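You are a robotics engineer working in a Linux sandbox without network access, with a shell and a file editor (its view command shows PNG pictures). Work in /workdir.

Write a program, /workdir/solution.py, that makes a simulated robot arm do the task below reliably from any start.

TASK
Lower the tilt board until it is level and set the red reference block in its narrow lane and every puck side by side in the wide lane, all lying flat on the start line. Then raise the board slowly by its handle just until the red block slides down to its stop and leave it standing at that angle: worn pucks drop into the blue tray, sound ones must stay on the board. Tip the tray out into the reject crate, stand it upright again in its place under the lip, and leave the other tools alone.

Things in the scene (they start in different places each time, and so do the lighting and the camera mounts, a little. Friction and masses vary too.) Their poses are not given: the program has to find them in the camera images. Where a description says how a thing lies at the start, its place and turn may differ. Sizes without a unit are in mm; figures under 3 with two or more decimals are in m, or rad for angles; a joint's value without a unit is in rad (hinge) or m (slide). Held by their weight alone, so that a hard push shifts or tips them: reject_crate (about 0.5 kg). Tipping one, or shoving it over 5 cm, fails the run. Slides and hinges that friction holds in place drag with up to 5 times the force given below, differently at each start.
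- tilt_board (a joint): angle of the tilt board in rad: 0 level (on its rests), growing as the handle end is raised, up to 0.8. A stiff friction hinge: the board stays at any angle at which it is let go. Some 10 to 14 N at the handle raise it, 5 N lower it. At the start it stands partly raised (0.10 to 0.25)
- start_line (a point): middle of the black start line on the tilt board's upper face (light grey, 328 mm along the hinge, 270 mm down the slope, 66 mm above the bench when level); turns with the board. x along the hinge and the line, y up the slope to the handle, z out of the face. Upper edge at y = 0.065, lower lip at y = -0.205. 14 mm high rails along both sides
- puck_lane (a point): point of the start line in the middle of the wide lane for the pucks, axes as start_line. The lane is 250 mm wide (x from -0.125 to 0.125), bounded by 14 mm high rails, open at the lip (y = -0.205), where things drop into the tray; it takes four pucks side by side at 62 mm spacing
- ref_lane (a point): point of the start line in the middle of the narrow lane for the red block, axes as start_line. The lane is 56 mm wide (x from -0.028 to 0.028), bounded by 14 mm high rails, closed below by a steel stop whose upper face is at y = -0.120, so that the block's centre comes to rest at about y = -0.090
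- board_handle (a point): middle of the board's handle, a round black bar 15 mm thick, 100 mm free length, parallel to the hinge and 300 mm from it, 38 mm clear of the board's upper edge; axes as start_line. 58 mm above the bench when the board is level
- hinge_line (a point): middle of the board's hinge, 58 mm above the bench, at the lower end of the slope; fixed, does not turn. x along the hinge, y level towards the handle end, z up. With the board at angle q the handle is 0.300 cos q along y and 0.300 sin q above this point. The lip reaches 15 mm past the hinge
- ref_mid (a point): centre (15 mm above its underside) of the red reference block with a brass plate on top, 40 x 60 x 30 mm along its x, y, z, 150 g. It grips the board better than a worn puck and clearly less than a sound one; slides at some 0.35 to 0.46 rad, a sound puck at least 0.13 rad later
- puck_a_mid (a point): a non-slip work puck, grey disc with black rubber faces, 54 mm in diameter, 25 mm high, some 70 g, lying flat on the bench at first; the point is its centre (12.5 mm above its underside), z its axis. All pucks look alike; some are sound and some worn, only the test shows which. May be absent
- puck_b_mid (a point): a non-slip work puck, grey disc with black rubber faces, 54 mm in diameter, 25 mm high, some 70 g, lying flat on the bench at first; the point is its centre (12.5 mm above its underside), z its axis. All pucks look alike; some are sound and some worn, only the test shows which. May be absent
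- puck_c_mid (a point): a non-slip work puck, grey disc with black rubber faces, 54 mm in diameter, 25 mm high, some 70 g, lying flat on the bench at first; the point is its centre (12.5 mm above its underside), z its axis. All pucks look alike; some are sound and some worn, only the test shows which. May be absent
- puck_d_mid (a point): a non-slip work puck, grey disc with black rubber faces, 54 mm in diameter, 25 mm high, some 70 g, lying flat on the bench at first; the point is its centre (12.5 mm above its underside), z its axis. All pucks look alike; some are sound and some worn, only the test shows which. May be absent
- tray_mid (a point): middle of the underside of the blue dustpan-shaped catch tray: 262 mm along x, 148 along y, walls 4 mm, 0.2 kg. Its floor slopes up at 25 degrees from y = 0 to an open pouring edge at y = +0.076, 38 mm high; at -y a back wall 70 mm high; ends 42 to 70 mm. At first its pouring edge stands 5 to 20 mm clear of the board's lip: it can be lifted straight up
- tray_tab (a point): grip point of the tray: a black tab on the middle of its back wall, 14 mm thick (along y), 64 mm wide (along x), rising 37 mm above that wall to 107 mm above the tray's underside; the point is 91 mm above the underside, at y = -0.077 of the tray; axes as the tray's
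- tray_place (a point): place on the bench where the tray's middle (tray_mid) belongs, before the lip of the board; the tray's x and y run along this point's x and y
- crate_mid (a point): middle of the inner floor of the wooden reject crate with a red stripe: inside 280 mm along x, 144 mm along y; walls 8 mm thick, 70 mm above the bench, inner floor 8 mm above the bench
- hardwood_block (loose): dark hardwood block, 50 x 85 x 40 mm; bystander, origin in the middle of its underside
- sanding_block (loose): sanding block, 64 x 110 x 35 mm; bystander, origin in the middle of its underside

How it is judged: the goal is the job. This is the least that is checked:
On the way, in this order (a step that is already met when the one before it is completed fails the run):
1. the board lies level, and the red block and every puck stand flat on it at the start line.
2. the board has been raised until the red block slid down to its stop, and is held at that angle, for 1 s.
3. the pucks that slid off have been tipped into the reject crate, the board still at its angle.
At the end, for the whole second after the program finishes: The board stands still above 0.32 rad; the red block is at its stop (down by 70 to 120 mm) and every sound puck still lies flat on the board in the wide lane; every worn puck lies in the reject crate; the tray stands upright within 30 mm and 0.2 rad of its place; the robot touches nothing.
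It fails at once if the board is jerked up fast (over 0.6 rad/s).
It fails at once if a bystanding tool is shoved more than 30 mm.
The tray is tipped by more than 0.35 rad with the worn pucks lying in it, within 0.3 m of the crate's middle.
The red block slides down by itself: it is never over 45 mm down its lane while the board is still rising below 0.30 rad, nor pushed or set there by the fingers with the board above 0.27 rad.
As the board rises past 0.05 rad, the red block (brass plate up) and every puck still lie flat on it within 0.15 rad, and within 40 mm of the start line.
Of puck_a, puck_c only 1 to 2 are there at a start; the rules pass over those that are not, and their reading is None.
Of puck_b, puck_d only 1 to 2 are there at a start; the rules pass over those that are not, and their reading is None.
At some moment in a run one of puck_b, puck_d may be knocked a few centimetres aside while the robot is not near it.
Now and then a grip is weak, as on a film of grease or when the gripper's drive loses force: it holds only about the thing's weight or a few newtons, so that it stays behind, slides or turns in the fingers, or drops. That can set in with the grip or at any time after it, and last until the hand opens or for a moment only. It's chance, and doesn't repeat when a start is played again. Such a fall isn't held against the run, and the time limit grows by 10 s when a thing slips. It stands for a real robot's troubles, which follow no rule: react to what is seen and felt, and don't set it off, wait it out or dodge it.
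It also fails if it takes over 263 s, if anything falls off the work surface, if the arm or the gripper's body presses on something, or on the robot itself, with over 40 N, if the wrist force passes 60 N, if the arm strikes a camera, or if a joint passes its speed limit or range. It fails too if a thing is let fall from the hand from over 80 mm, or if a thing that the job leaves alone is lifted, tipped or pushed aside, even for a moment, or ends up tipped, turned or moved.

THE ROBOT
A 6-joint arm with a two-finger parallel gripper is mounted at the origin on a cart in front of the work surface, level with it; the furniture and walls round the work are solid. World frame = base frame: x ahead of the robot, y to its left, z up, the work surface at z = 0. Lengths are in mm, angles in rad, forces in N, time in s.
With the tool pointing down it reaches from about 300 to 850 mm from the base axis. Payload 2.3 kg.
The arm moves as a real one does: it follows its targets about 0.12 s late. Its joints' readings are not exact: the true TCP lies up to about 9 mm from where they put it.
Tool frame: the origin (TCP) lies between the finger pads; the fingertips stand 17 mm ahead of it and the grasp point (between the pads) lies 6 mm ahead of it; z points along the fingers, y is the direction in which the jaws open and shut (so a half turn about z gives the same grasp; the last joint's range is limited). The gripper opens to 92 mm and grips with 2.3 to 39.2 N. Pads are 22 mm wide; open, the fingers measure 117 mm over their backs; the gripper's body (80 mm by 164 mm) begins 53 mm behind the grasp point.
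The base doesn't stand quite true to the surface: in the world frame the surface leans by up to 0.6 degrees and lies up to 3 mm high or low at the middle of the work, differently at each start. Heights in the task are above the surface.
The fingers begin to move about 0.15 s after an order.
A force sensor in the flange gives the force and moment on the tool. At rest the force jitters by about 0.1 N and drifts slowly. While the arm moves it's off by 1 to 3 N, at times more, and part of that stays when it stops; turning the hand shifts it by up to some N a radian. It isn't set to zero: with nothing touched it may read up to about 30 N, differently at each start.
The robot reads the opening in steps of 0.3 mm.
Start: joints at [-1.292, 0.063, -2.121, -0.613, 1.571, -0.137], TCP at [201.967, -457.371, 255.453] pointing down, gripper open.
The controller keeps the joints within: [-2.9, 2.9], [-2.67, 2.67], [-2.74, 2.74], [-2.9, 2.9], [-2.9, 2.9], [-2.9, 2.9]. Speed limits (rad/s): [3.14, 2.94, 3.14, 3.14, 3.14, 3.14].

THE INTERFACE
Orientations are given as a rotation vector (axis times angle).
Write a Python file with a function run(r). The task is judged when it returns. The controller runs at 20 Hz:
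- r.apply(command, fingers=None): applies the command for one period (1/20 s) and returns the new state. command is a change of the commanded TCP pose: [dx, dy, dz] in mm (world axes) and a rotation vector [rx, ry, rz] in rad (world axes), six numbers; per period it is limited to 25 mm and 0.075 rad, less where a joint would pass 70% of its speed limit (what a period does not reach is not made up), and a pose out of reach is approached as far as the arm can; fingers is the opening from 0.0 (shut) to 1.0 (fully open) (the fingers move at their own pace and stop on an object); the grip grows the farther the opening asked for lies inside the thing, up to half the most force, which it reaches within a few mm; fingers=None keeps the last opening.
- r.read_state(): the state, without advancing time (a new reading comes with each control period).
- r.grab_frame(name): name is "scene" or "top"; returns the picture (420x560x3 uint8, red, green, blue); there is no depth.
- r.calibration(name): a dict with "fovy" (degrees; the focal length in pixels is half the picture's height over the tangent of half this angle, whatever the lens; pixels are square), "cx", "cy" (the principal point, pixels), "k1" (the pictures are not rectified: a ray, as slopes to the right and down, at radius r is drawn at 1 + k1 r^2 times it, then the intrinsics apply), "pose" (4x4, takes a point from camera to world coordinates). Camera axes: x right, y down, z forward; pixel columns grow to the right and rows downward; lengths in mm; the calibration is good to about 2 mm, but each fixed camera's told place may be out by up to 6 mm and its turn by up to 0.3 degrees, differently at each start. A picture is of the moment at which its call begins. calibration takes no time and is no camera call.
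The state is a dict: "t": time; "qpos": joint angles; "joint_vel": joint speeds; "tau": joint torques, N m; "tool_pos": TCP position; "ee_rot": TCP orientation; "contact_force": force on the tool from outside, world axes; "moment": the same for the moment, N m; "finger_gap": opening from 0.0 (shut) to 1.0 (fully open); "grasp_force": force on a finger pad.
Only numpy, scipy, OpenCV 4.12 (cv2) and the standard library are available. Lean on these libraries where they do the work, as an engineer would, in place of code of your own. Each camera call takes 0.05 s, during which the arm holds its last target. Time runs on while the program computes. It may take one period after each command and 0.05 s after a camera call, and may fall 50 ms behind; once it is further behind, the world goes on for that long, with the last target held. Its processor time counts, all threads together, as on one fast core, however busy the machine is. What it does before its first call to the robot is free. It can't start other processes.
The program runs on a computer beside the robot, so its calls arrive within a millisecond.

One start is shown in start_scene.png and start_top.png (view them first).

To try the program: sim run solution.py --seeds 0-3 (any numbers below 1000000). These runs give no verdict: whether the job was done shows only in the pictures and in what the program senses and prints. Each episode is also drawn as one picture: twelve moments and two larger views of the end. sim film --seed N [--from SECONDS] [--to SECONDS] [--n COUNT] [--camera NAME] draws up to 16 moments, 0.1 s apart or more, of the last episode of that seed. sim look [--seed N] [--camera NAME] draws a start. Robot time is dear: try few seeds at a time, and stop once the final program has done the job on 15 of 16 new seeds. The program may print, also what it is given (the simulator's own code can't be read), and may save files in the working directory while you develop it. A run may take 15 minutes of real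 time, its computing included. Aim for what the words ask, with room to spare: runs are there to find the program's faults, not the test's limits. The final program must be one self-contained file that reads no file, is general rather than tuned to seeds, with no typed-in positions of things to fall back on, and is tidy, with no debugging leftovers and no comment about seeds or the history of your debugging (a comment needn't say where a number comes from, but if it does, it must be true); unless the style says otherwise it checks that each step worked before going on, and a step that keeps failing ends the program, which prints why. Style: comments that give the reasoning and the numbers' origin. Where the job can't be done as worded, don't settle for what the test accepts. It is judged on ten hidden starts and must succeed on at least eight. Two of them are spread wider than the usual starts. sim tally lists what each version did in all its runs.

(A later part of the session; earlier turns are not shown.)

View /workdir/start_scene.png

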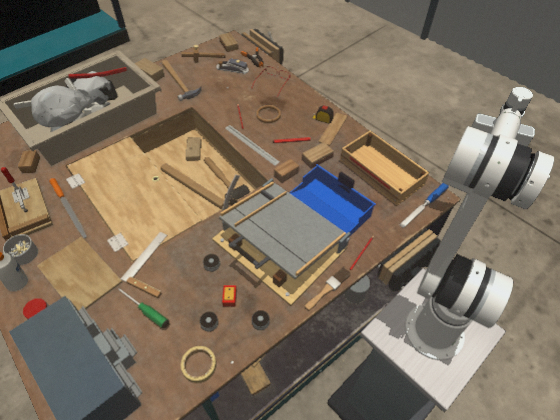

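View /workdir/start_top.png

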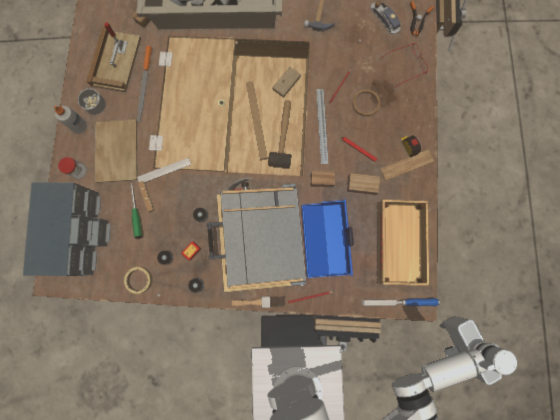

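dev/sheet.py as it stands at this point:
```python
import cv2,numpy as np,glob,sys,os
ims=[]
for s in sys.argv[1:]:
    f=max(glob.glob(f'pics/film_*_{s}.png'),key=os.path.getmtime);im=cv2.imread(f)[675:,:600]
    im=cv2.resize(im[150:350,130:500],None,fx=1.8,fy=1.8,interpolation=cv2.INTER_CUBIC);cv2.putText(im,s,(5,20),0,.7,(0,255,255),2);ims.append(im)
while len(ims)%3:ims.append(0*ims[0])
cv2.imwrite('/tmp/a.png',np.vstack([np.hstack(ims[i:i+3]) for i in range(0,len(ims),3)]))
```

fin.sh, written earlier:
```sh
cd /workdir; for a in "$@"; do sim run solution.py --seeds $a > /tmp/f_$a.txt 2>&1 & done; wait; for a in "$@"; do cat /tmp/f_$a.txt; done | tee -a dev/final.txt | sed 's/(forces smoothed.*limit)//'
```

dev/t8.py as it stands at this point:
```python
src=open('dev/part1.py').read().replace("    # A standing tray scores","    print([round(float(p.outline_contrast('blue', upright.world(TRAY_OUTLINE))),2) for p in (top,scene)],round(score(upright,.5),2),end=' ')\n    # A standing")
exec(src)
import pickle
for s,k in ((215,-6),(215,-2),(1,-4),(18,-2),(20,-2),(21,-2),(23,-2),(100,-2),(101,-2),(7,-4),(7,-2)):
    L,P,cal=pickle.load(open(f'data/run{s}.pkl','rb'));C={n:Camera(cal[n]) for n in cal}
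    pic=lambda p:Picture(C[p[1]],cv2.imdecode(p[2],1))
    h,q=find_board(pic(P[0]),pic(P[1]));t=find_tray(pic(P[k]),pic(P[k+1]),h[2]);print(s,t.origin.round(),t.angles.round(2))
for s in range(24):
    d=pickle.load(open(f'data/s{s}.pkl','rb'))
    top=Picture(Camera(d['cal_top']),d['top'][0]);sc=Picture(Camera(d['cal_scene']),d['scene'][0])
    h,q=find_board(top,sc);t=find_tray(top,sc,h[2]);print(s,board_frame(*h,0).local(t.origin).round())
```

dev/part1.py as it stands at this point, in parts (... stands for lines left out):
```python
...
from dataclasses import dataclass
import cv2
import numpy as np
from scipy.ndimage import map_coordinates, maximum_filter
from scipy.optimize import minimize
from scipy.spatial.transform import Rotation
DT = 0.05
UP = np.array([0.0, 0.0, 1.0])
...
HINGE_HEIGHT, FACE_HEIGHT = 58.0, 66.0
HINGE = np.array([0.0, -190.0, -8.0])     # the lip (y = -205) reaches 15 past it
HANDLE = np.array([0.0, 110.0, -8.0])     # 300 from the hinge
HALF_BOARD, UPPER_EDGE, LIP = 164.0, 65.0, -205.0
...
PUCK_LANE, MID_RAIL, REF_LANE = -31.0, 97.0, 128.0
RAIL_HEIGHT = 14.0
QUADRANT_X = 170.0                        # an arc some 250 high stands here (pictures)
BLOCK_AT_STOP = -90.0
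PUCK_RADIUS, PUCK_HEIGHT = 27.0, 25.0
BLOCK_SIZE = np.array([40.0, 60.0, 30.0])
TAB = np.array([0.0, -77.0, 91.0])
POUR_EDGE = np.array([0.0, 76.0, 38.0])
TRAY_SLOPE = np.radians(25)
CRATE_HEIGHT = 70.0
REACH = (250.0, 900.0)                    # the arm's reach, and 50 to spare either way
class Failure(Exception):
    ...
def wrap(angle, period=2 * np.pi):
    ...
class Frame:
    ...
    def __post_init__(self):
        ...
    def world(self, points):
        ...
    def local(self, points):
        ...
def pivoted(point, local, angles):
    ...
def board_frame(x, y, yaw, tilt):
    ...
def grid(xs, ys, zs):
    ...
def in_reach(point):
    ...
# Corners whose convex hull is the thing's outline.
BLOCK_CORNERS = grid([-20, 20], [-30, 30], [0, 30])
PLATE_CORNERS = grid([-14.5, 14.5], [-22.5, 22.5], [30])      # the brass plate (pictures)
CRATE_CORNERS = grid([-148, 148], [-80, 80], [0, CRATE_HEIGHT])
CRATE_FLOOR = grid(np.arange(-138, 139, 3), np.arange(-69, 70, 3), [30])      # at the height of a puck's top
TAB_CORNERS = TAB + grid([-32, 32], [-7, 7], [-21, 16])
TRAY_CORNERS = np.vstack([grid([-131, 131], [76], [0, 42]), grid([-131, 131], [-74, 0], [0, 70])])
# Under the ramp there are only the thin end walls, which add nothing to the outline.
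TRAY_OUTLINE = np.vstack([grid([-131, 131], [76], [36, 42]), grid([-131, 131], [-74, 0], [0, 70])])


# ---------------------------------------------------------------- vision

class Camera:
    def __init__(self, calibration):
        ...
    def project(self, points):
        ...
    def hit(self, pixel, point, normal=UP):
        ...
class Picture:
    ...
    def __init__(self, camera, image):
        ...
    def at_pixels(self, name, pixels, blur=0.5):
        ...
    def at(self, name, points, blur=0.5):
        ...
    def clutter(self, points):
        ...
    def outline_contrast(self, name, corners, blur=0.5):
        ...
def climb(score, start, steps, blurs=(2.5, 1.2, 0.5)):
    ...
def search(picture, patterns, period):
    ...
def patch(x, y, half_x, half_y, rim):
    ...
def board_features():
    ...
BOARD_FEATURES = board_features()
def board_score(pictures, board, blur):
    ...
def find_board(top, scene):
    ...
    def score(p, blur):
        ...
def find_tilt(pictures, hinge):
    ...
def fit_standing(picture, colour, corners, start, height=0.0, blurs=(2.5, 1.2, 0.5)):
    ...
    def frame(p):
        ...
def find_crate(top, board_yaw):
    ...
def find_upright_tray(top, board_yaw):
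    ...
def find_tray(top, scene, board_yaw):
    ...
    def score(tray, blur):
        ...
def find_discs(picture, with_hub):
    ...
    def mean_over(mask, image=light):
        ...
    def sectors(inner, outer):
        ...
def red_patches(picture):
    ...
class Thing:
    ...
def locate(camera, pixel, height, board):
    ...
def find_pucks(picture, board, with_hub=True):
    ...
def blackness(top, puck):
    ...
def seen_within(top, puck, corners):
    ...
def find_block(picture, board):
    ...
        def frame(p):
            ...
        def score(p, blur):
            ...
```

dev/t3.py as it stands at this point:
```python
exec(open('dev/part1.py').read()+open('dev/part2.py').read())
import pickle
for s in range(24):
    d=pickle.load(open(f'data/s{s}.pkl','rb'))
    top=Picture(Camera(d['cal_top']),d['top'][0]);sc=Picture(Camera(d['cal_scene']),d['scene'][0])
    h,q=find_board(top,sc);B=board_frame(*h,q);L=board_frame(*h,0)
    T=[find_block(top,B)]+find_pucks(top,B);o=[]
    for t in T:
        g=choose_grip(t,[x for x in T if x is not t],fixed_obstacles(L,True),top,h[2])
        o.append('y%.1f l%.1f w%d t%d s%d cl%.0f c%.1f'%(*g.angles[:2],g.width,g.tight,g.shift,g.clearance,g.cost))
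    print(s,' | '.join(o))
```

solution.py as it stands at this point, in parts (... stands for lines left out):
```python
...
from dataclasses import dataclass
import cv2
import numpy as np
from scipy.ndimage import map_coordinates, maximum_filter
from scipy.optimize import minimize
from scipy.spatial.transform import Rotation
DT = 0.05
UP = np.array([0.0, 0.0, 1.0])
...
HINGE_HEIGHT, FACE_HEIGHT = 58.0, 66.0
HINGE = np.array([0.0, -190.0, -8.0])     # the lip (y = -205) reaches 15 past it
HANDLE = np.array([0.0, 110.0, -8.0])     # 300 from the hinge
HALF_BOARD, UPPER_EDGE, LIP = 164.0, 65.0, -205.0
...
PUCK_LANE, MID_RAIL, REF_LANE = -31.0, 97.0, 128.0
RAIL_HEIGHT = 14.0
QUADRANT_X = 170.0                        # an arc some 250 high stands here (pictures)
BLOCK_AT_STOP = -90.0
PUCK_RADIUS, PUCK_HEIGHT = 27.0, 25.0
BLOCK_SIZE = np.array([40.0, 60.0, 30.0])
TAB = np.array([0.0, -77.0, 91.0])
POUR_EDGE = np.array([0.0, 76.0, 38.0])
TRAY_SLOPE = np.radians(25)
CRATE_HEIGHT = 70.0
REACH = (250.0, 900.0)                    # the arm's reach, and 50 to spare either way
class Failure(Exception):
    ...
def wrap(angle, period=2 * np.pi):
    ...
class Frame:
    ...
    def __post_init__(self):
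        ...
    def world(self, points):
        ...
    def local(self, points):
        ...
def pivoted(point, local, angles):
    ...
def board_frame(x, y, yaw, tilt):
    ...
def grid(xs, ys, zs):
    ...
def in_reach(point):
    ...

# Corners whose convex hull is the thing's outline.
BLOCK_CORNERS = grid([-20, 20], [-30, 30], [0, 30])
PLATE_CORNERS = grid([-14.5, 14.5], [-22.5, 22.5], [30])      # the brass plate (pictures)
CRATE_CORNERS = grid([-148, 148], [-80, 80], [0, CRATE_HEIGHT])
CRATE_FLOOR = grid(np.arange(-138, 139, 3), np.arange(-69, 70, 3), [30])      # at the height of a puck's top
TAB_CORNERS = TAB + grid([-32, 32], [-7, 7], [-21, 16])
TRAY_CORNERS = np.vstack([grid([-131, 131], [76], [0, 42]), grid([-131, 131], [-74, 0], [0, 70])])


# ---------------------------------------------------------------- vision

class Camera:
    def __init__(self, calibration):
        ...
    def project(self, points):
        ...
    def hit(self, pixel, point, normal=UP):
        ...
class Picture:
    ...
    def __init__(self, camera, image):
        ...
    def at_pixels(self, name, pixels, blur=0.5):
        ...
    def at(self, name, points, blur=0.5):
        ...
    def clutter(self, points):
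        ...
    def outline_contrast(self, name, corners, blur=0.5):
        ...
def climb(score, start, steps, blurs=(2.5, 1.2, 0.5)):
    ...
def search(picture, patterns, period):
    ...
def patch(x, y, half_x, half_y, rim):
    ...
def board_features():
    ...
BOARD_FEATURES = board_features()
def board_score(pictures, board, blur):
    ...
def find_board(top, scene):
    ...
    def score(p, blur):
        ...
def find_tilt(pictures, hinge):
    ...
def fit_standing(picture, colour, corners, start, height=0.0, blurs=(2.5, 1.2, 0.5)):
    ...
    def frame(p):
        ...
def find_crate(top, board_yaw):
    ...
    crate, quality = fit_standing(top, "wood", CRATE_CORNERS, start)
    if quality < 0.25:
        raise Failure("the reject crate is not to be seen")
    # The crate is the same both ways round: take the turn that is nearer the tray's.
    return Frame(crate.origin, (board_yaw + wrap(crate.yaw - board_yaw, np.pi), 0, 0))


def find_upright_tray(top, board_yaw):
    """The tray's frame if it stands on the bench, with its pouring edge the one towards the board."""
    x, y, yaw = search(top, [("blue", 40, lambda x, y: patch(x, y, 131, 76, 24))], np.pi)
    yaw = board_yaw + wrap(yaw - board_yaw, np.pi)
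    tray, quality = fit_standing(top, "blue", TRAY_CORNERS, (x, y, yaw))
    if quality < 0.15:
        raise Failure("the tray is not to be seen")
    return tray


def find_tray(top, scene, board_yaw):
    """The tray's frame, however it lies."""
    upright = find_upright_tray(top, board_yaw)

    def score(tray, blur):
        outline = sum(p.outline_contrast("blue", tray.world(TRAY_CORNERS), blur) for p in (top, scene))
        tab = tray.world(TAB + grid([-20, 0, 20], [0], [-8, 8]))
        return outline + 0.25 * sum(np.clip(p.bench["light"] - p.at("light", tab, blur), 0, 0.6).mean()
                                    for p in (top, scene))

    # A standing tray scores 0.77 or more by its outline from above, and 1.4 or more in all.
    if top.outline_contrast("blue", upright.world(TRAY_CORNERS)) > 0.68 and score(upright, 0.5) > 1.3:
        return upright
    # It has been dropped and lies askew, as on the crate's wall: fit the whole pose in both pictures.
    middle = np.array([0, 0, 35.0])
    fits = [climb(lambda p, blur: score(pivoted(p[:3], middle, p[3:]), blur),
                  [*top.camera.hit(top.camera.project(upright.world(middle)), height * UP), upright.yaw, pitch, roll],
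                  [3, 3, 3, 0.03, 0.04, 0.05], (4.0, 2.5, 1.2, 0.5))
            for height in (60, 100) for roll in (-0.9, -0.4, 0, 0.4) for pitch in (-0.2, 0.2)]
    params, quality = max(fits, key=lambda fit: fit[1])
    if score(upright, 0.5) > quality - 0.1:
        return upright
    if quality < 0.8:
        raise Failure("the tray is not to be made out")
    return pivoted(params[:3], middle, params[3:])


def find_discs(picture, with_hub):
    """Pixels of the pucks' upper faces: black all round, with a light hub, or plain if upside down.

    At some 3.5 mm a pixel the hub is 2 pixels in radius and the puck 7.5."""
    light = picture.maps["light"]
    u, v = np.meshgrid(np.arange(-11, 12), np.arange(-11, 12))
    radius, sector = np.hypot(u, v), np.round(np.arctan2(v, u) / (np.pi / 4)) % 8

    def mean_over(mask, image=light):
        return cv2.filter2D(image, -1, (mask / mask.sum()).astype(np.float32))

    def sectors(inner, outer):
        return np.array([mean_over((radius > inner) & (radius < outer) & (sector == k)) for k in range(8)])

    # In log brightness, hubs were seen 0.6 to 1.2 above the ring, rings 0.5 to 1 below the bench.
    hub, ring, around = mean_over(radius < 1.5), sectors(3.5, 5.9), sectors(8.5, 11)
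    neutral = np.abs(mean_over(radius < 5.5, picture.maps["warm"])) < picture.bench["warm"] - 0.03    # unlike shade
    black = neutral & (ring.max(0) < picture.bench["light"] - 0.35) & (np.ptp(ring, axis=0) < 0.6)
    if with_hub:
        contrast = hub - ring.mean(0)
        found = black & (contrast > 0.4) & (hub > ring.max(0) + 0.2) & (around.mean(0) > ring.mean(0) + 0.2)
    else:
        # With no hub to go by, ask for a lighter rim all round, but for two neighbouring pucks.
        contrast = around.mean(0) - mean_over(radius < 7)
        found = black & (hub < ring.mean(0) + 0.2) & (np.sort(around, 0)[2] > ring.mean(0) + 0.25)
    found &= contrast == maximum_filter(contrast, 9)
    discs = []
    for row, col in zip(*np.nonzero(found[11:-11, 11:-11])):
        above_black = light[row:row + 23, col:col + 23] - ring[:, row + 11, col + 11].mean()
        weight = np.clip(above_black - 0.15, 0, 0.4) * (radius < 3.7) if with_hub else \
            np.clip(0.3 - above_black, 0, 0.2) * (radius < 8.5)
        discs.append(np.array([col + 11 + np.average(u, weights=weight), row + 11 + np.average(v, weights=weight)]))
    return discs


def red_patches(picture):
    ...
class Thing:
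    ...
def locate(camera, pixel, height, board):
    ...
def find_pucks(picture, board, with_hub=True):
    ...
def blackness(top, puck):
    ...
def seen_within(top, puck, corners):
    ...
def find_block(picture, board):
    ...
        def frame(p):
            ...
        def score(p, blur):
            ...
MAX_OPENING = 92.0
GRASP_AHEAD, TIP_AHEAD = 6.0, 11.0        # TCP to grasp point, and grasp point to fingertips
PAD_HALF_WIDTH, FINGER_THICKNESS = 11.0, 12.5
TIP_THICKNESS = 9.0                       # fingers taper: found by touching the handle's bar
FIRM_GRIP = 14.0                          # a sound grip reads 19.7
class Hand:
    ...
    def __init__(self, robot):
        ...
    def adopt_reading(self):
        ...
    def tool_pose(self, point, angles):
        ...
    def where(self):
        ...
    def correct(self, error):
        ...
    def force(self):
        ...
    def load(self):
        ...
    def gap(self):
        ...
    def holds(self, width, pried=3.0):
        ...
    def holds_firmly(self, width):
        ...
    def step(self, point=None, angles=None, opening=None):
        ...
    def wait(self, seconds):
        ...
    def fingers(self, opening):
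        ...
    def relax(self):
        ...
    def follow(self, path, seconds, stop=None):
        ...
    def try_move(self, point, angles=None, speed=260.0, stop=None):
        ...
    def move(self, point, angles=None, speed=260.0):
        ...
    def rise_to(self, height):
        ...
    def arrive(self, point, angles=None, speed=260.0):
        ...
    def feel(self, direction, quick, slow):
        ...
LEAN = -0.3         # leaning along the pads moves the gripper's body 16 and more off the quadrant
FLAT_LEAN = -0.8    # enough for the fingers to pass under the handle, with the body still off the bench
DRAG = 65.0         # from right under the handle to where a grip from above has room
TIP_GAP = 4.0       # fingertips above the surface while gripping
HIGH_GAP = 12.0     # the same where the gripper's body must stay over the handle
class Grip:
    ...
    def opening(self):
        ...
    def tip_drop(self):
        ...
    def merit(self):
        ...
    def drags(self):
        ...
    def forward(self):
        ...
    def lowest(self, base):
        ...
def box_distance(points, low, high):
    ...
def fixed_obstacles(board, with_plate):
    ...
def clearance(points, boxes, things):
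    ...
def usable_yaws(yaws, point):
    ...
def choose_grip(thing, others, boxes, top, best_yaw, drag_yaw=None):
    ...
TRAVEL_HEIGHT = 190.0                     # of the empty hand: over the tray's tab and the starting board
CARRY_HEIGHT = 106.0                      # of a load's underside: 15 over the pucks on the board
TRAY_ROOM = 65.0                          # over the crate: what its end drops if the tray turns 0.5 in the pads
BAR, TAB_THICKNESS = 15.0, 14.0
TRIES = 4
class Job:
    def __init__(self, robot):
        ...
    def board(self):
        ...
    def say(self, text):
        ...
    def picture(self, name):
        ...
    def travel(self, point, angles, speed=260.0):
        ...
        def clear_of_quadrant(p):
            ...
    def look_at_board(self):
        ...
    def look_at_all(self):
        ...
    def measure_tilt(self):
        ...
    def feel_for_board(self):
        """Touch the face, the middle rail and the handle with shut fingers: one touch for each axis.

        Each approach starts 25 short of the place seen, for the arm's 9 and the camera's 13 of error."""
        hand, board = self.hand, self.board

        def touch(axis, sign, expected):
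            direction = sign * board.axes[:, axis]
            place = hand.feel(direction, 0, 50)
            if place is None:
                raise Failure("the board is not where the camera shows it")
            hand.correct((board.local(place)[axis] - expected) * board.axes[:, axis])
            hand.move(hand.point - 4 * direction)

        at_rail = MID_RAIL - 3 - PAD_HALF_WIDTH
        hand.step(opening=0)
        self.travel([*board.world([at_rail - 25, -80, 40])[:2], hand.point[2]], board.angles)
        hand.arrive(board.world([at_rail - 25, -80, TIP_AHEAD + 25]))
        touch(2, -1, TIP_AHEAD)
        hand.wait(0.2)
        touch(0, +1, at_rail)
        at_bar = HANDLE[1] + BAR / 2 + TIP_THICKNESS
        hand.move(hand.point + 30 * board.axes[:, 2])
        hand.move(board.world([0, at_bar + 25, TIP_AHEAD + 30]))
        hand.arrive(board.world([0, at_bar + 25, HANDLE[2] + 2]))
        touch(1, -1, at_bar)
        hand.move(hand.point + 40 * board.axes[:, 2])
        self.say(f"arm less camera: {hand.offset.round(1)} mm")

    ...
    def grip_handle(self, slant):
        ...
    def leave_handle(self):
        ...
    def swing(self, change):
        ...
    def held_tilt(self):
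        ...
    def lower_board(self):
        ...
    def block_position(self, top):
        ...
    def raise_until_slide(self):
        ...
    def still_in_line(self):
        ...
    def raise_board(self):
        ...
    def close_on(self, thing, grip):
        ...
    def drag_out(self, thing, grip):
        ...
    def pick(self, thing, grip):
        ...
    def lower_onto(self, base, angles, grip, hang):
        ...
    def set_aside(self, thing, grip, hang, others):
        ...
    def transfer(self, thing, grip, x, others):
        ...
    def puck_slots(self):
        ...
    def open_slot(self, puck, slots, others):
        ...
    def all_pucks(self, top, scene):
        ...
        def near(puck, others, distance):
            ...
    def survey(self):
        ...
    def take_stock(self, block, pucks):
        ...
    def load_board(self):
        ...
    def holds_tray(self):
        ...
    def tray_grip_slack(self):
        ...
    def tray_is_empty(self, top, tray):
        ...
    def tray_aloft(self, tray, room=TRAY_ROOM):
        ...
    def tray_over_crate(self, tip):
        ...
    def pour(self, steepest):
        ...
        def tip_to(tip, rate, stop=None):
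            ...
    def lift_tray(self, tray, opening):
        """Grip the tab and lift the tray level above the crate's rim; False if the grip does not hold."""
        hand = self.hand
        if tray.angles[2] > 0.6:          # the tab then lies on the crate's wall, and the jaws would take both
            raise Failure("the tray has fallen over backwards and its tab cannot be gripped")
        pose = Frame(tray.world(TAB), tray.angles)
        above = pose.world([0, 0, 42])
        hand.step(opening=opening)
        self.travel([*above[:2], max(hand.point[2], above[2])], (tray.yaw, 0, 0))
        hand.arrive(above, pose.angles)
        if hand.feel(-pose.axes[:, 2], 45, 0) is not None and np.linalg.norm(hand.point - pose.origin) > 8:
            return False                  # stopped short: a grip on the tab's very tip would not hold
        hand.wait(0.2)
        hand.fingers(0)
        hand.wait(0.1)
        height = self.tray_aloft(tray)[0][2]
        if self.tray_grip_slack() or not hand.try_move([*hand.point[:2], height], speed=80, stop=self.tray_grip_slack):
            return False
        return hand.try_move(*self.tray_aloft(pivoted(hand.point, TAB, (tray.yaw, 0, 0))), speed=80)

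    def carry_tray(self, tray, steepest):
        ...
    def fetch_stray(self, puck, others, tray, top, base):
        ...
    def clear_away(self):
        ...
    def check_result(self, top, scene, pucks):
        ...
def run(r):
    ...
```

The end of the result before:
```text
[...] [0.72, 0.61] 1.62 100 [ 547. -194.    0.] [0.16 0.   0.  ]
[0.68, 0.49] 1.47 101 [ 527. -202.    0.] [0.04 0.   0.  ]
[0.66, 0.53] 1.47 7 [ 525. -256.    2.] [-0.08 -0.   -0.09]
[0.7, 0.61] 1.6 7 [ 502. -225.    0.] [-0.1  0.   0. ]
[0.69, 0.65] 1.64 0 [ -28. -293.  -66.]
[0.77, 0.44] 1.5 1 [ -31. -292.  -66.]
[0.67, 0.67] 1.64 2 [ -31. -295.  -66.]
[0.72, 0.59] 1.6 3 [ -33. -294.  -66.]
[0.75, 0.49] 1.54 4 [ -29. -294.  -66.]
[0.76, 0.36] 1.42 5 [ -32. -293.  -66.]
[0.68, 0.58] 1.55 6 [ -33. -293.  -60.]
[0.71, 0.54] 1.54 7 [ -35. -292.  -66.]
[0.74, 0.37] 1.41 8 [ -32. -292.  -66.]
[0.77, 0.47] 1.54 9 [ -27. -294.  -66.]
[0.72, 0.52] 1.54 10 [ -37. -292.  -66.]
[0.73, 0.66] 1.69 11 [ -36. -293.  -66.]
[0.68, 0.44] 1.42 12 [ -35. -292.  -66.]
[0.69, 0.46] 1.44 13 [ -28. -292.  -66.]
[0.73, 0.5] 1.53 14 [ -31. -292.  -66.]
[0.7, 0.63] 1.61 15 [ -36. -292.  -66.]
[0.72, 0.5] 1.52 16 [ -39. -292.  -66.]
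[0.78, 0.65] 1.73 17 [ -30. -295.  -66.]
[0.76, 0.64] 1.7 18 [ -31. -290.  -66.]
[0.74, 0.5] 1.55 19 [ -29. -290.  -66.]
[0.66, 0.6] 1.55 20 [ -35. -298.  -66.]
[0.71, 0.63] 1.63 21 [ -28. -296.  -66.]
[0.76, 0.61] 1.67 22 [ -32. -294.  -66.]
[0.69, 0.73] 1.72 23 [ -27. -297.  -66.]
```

```bash
cd /workdir; python3 - <<'E'
s=open('dev/part1.py').read()
a=s.index('def find_upright_tray');b=s.index('def find_discs')
t=s[a:b].replace('TRAY_OUTLINE','TRAY_CORNERS')
t=t.replace('''    def score(tray, blur):
        outline = sum(p.outline_contrast("blue", tray.world(TRAY_CORNERS), blur)''','''    def score(tray, blur, corners=TRAY_OUTLINE):
        outline = sum(p.outline_contrast("blue", tray.world(corners), blur)''').replace("and score(upright, 0.5) > 1.3","and score(upright, 0.5, TRAY_CORNERS) > 1.3")
t=t.replace('''    if score(upright, 0.5) > quality - 0.1:
        return upright
''','''    if np.abs(params[4:]).max() < 0.15 and params[2] < middle[2] + 12:      # upright within this fit's error
        return upright
''')
s=s[:a]+t+s[b:]
s=s.replace("# Under the ramp there are only the thin end walls, which add nothing to the outline.","# Seen from the front there are only thin end walls under the ramp, which add nothing to the outline.")
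open('dev/part1.py','w').write(s)
s=open('dev/part2.py').read()
s=s.replace("if tray.angles[2] > 0.6:          #","if tray.angles[2] > 0.45:         #")
open('dev/part2.py','w').write(s)
E
sed -i "s/upright.world(TRAY_OUTLINE))),2)/upright.world(TRAY_CORNERS))),2)/; s/round(score(upright,.5),2)/round(score(upright,.5,TRAY_CORNERS),2)/" dev/t8.py; python3 dev/t8.py | head -14
cat dev/part1.py dev/part2.py > solution.py; awk 'length>120' solution.py; : > dev/final.txt
time bash dev/fin.sh 300-301 302-303 304-305 | grep -v -e "from the bench" -e drawn -e "less camera" -e printed; python3 dev/sheet.py 300 301 302 303 304 305; sim tally | tail -1
```

View /tmp/a.png

```text
[0.44, 0.0] 0.46 215 [ 535. -109.  141.] [ 0.1   0.02 -0.06]
[0.79, 0.46] 1.54 215 [ 535. -112.    0.] [0.11 0.   0.  ]
[0.43, 0.2] 0.93 1 [ 510. -323.   45.] [0.1  0.01 0.57]
[0.82, 0.48] 1.6 18 [ 518. -133.    0.] [-0.09  0.    0.  ]
[0.76, 0.47] 1.52 20 [ 516. -130.    0.] [0.03 0.   0.  ]
[0.78, 0.42] 1.5 21 [ 521. -126.    0.] [-0.06  0.    0.  ]
[0.84, 0.52] 1.66 23 [ 527. -241.    0.] [-0.08  0.    0.  ]
[0.81, 0.45] 1.54 100 [ 548. -196.    0.] [0.16 0.   0.  ]
[0.82, 0.41] 1.53 101 [ 528. -206.    0.] [0.04 0.   0.  ]
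[0.82, 0.5] 1.59 7 [ 527. -257.    0.] [-0.08  0.    0.  ]
[0.84, 0.48] 1.6 7 [ 502. -228.    0.] [-0.11  0.    0.  ]
[0.77, 0.47] 1.55 0 [ -28. -295.  -66.]
[0.85, 0.38] 1.53 1 [ -31. -293.  -66.]
[0.77, 0.5] 1.57 2 [ -30. -299.  -66.]
seed 300: ran (174.17 s, 6.22 s of it while the program computed)
  peaks : {'wrist_N': 27.97, 'joint_speed': 0.49}
       0.9 s  board at 0.20 rad, 4 pucks
      23.8 s  board lowered against 6 N
      70.0 s  poor grip: 54 mm, 5 N
     120.5 s  all on the start line
     135.6 s  block at its stop, board at 0.394 rad, pull 10 N
     172.9 s  done: board at 0.39 rad, block 90 mm down, 2 sound on the board, 2 worn in the crate
seed 301: ran (154.85 s, 4.55 s of it while the program computed)
  peaks : {'wrist_N': 26.25, 'joint_speed': 0.42}
       1.3 s  board at 0.22 rad, 2 pucks
      24.2 s  board lowered against 6 N
      52.4 s  poor grip: 54 mm, 6 N
      79.0 s  poor grip: 54 mm, 3 N
      98.1 s  all on the start line
     116.7 s  block at its stop, board at 0.465 rad, pull 13 N
     153.6 s  done: board at 0.46 rad, block 89 mm down, 1 sound on the board, 1 worn in the crate
2 run
seed 302: ran (132.17 s, 3.82 s of it while the program computed)
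  peaks : {'wrist_N': 24.32, 'joint_speed': 0.48}
       1.1 s  board at 0.10 rad, 2 pucks
      21.6 s  board lowered against 6 N
      76.1 s  all on the start line
      92.4 s  block at its stop, board at 0.411 rad, pull 9 N
     130.9 s  done: board at 0.40 rad, block 89 mm down, 1 sound on the board, 1 worn in the crate
seed 303: ran (162.07 s, 5.28 s of it while the program computed)
  peaks : {'wrist_N': 25.82, 'joint_speed': 0.45}
       0.7 s  board at 0.16 rad, 4 pucks
      22.3 s  board lowered against 6 N
     106.1 s  all on the start line
     123.7 s  block at its stop, board at 0.444 rad, pull 12 N
     160.8 s  done: board at 0.44 rad, block 89 mm down, 2 sound on the board, 2 worn in the crate
2 run
seed 304: ran (129.32 s, 3.42 s of it while the program computed)
  peaks : {'wrist_N': 23.78, 'joint_speed': 0.41}
       0.8 s  board at 0.14 rad, 2 pucks
      23.4 s  board lowered against 6 N
      73.8 s  all on the start line
      90.4 s  block at its stop, board at 0.424 rad, pull 12 N
     128.0 s  done: board at 0.43 rad, block 90 mm down, 1 sound on the board, 1 worn in the crate
seed 305: ran (129.47 s, 3.52 s of it while the program computed)
  peaks : {'wrist_N': 24.51, 'joint_speed': 0.43}
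       0.6 s  board at 0.11 rad, 2 pucks
      23.0 s  board lowered against 6 N
      72.7 s  all on the start line
      89.0 s  block at its stop, board at 0.415 rad, pull 12 N
     128.2 s  done: board at 0.42 rad, block 90 mm down, 1 sound on the board, 1 worn in the crate
2 run
version 18, solution.py as it stands: 6 runs, on seeds 300-305; peak wrist force 28 N, highest fall 60 mm, largest shift of a thing to be left alone 0 mm

real	9m54.783s
user	0m0.141s
sys	0m0.085s
```

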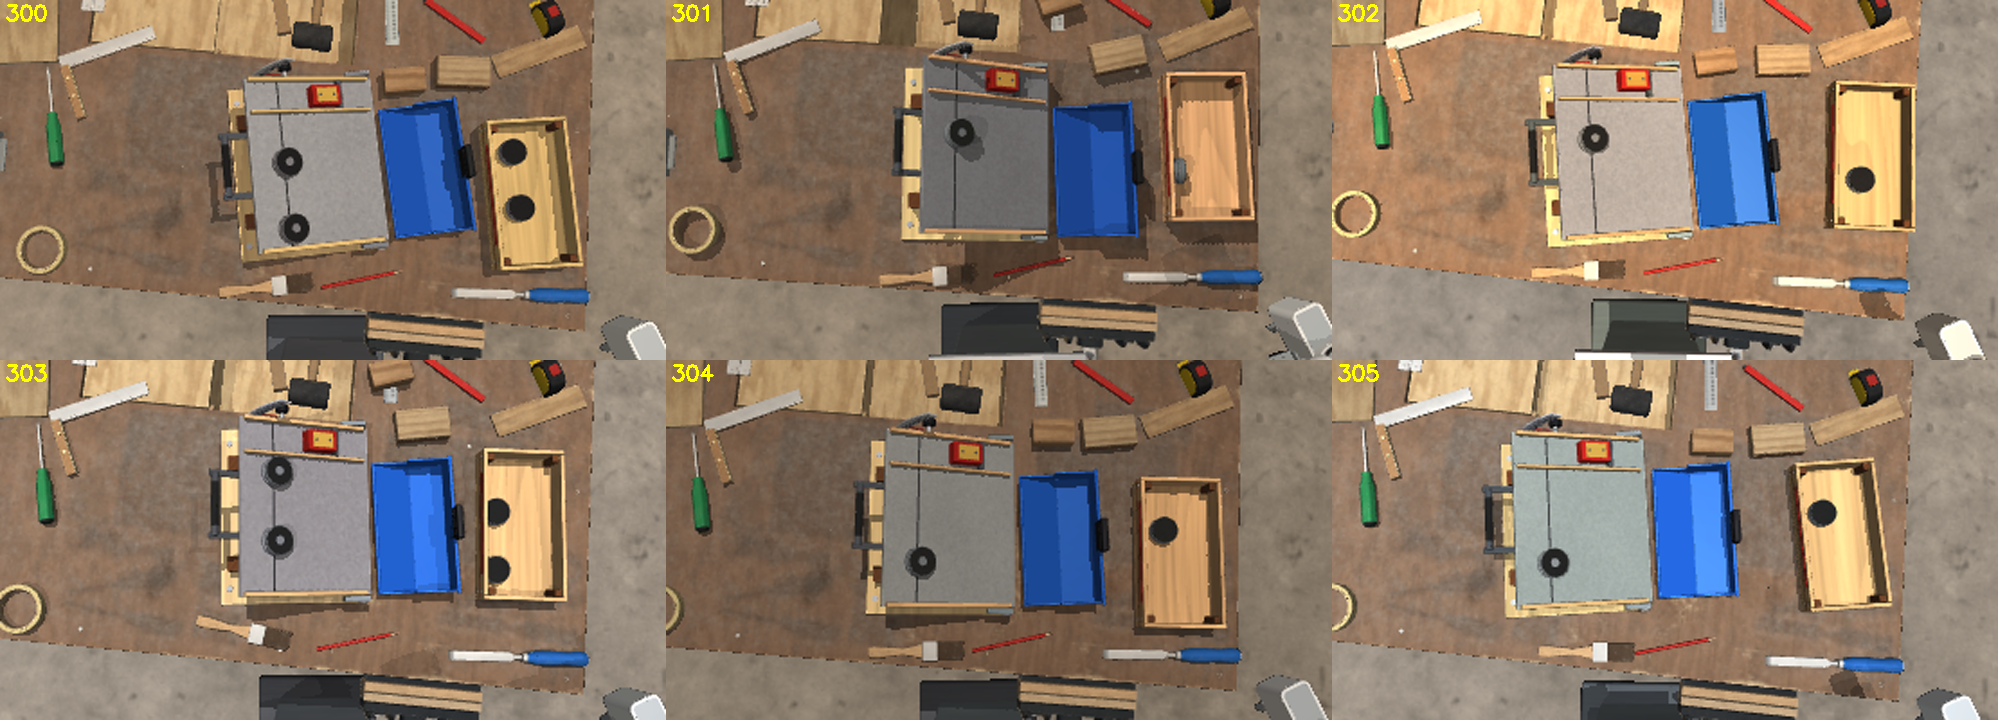

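```bash
cd /workdir; cat dev/part1.py dev/part2.py | cmp - solution.py; bash dev/fin.sh 306-307 308-309 310-311 | grep -v -e "from the bench" -e drawn -e "less camera" -e printed; python3 dev/sheet.py 306 307 308 309 310 311; sim tally | tail -1
```

```text
seed 306: ran (162.08 s, 6.18 s of it while the program computed)
  peaks : {'wrist_N': 25.41, 'joint_speed': 0.48}
       0.9 s  board at 0.25 rad, 4 pucks
      23.7 s  board lowered against 6 N
     105.1 s  all on the start line
     123.2 s  block at its stop, board at 0.448 rad, pull 9 N
     160.8 s  done: board at 0.45 rad, block 90 mm down, 2 sound on the board, 2 worn in the crate
seed 307: ran (141.3 s, 4.1 s of it while the program computed)
  peaks : {'wrist_N': 23.48, 'joint_speed': 0.43}
       0.8 s  board at 0.13 rad, 3 pucks
      23.1 s  board lowered against 6 N
      86.6 s  all on the start line
     102.0 s  block at its stop, board at 0.398 rad, pull 11 N
     140.0 s  done: board at 0.40 rad, block 90 mm down, 1 sound on the board, 2 worn in the crate
2 run
seed 308: ran (206.45 s, 9.2 s of it while the program computed)
  peaks : {'wrist_N': 25.05, 'joint_speed': 0.47}
       0.8 s  board at 0.22 rad, 4 pucks
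      24.2 s  board lowered against 6 N
      47.0 s  moving the block from the board
      69.3 s  the grip slackened on lifting
      99.3 s  poor grip: 54 mm, 11 N
     150.4 s  all on the start line
     167.5 s  block at its stop, board at 0.428 rad, pull 11 N
     205.2 s  done: board at 0.42 rad, block 89 mm down, 2 sound on the board, 2 worn in the crate
seed 309: ran (175.45 s, 6.55 s of it while the program computed)
  peaks : {'wrist_N': 26.22, 'joint_speed': 0.48}
       0.8 s  board at 0.13 rad, 4 pucks
      21.5 s  board lowered against 6 N
      97.0 s  poor grip: 54 mm, 2 N
     118.1 s  all on the start line
     135.9 s  block at its stop, board at 0.443 rad, pull 11 N
     174.2 s  done: board at 0.44 rad, block 90 mm down, 2 sound on the board, 2 worn in the crate
2 run
seed 310: ran (147.24 s, 3.94 s of it while the program computed)
  peaks : {'wrist_N': 31.06, 'joint_speed': 0.44}
       0.7 s  board at 0.13 rad, 3 pucks
      22.6 s  board lowered against 6 N
      91.1 s  all on the start line
     109.0 s  block at its stop, board at 0.445 rad, pull 12 N
     145.9 s  done: board at 0.44 rad, block 91 mm down, 2 sound on the board, 1 worn in the crate
seed 311: ran (133.12 s, 3.42 s of it while the program computed)
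  peaks : {'wrist_N': 27.25, 'joint_speed': 0.47}
       0.8 s  board at 0.16 rad, 2 pucks
      22.5 s  board lowered against 6 N
      76.4 s  all on the start line
      94.1 s  block at its stop, board at 0.437 rad, pull 12 N
     131.8 s  done: board at 0.43 rad, block 90 mm down, 1 sound on the board, 1 worn in the crate
2 run
version 18, solution.py as it stands: 12 runs, on seeds 300-311; peak wrist force 31 N, highest fall 60 mm, largest shift of a thing to be left alone 0 mm
```

View /tmp/a.png

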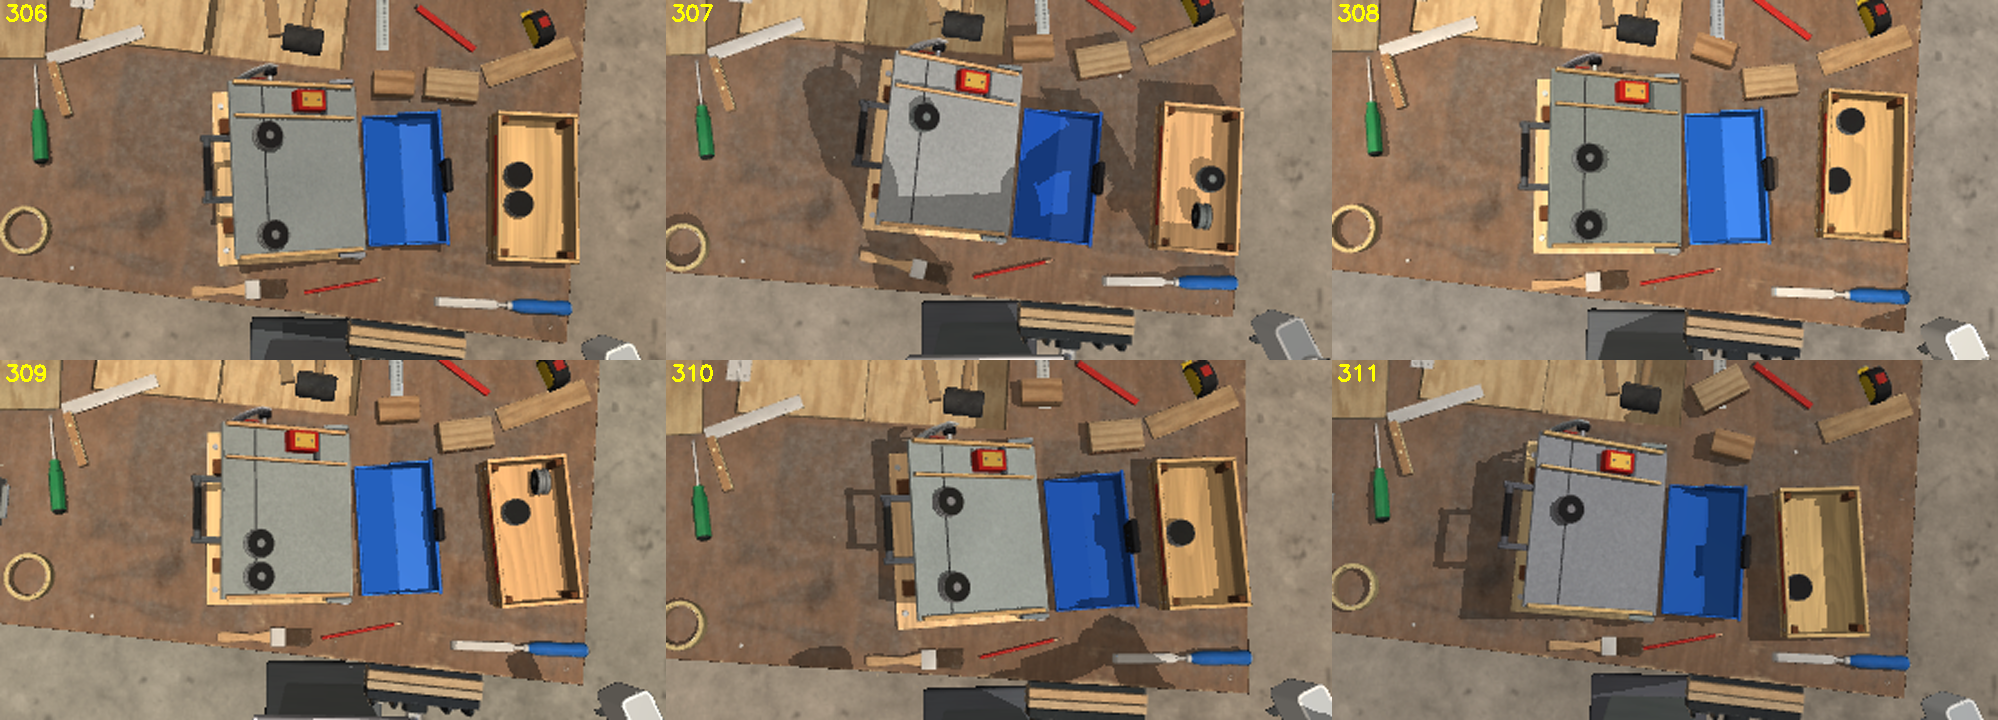

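```bash
cd /workdir; bash dev/fin.sh 312-313 314-315 | grep -v -e "from the bench" -e drawn -e "less camera" -e printed; python3 dev/sheet.py 312 313 314 315; sim tally | tail -4
```

```text
seed 312: ran (175.55 s, 5.85 s of it while the program computed)
  peaks : {'wrist_N': 31.51, 'joint_speed': 0.4}
       0.8 s  board at 0.11 rad, 4 pucks
      22.6 s  board lowered against 6 N
      45.1 s  moving the block from the board
     120.8 s  all on the start line
     137.6 s  block at its stop, board at 0.420 rad, pull 9 N
     174.2 s  done: board at 0.41 rad, block 90 mm down, 2 sound on the board, 2 worn in the crate
seed 313: ran (132.47 s, 2.87 s of it while the program computed)
  peaks : {'wrist_N': 27.48, 'joint_speed': 0.48}
       0.8 s  board at 0.10 rad, 2 pucks
      23.2 s  board lowered against 6 N
      76.5 s  all on the start line
      94.0 s  block at its stop, board at 0.442 rad, pull 10 N
     131.2 s  done: board at 0.44 rad, block 89 mm down, 1 sound on the board, 1 worn in the crate
2 run
seed 314: ran (196.51 s, 7.01 s of it while the program computed)
  peaks : {'wrist_N': 24.65, 'joint_speed': 0.46}
       0.5 s  board at 0.22 rad, 3 pucks
      23.6 s  board lowered against 7 N
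      35.6 s  poor grip: 60 mm, 12 N
      47.8 s  the grip slackened on lifting
      68.9 s  moving the block from the board
     105.9 s  poor grip: 54 mm, 6 N
     140.7 s  all on the start line
     158.4 s  block at its stop, board at 0.438 rad, pull 11 N
     195.2 s  done: board at 0.44 rad, block 89 mm down, 1 sound on the board, 2 worn in the crate
seed 315: ran (130.08 s, 3.03 s of it while the program computed)
  peaks : {'wrist_N': 28.1, 'joint_speed': 0.44}
       0.7 s  board at 0.17 rad, 2 pucks
      23.1 s  board lowered against 6 N
      74.2 s  all on the start line
      92.0 s  block at its stop, board at 0.440 rad, pull 8 N
     128.8 s  done: board at 0.44 rad, block 90 mm down, 1 sound on the board, 1 worn in the crate
2 run
version 15, solution.py: 17 runs, on seeds 8,200-215; peak wrist force 31 N, highest fall 61 mm, largest shift of a thing to be left alone 72 mm
version 16, dev/staged_C215.py: 1 runs, on seeds 215; peak wrist force 26 N, highest fall 0 mm, largest shift of a thing to be left alone 0 mm
version 17, dev/staged_D215.py: 1 runs, on seeds 215; peak wrist force 29 N, highest fall 39 mm, largest shift of a thing to be left alone 0 mm
version 18, solution.py as it stands: 16 runs, on seeds 300-315; peak wrist force 32 N, highest fall 60 mm, largest shift of a thing to be left alone 0 mm
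```

View /tmp/a.png

```bash
cd /workdir; grep -n -i -E "seed|open\(|imwrite|pickle|debug" solution.py; grep -n "^import\|^from" solution.py; grep -E "^seed|grip|slip|moving the .* from the board" dev/final.txt
```

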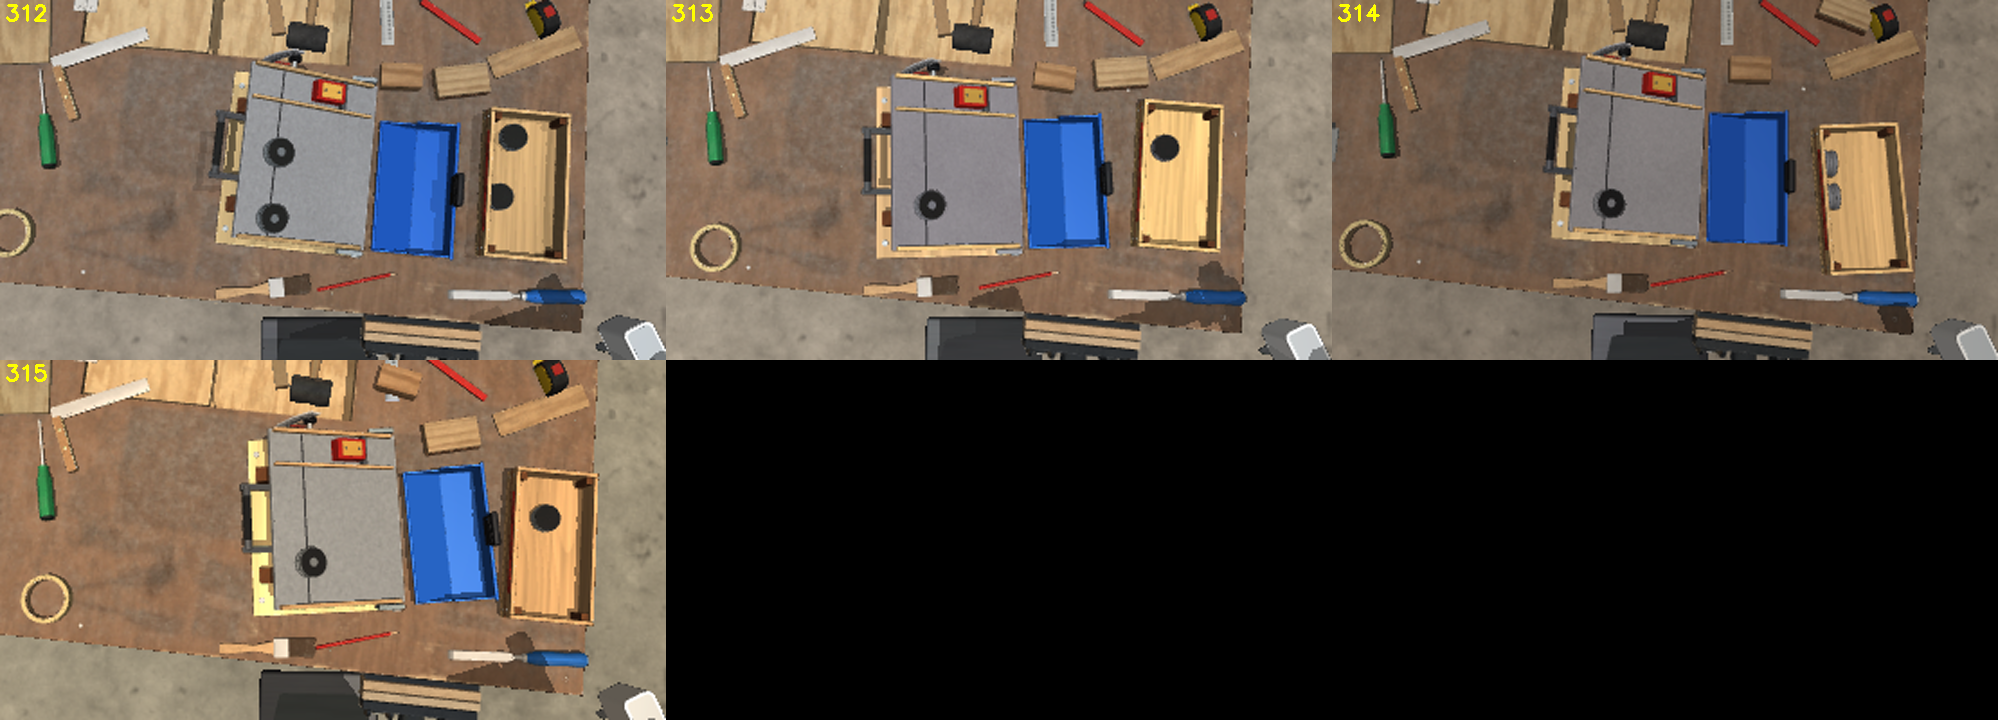

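```text
12:from dataclasses import dataclass
14:import cv2
15:import numpy as np
16:from scipy.ndimage import map_coordinates, maximum_filter
17:from scipy.optimize import minimize
18:from scipy.spatial.transform import Rotation
seed 300: ran (174.17 s, 6.22 s of it while the program computed)
      70.0 s  poor grip: 54 mm, 5 N
seed 301: ran (154.85 s, 4.55 s of it while the program computed)
      52.4 s  poor grip: 54 mm, 6 N
      79.0 s  poor grip: 54 mm, 3 N
seed 300 drawn, picture: /workdir/pics/film_71_300.png
seed 301 drawn, picture: /workdir/pics/film_71_301.png
seed 302: ran (132.17 s, 3.82 s of it while the program computed)
seed 303: ran (162.07 s, 5.28 s of it while the program computed)
seed 302 drawn, picture: /workdir/pics/film_69_302.png
seed 303 drawn, picture: /workdir/pics/film_69_303.png
seed 304: ran (129.32 s, 3.42 s of it while the program computed)
seed 305: ran (129.47 s, 3.52 s of it while the program computed)
seed 304 drawn, picture: /workdir/pics/film_73_304.png
seed 305 drawn, picture: /workdir/pics/film_73_305.png
seed 306: ran (162.08 s, 6.18 s of it while the program computed)
seed 307: ran (141.3 s, 4.1 s of it while the program computed)
seed 306 drawn, picture: /workdir/pics/film_79_306.png
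seed 307 drawn, picture: /workdir/pics/film_79_307.png
seed 308: ran (206.45 s, 9.2 s of it while the program computed)
      47.0 s  moving the block from the board
      69.3 s  the grip slackened on lifting
      99.3 s  poor grip: 54 mm, 11 N
seed 309: ran (175.45 s, 6.55 s of it while the program computed)
      97.0 s  poor grip: 54 mm, 2 N
seed 308 drawn, picture: /workdir/pics/film_75_308.png
seed 309 drawn, picture: /workdir/pics/film_75_309.png
seed 310: ran (147.24 s, 3.94 s of it while the program computed)
seed 311: ran (133.12 s, 3.42 s of it while the program computed)
seed 310 drawn, picture: /workdir/pics/film_78_310.png
seed 311 drawn, picture: /workdir/pics/film_78_311.png
seed 312: ran (175.55 s, 5.85 s of it while the program computed)
      45.1 s  moving the block from the board
seed 313: ran (132.47 s, 2.87 s of it while the program computed)
seed 312 drawn, picture: /workdir/pics/film_83_312.png
seed 313 drawn, picture: /workdir/pics/film_83_313.png
seed 314: ran (196.51 s, 7.01 s of it while the program computed)
      35.6 s  poor grip: 60 mm, 12 N
      47.8 s  the grip slackened on lifting
      68.9 s  moving the block from the board
     105.9 s  poor grip: 54 mm, 6 N
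seed 315: ran (130.08 s, 3.03 s of it while the program computed)
seed 314 drawn, picture: /workdir/pics/film_81_314.png
seed 315 drawn, picture: /workdir/pics/film_81_315.png
```

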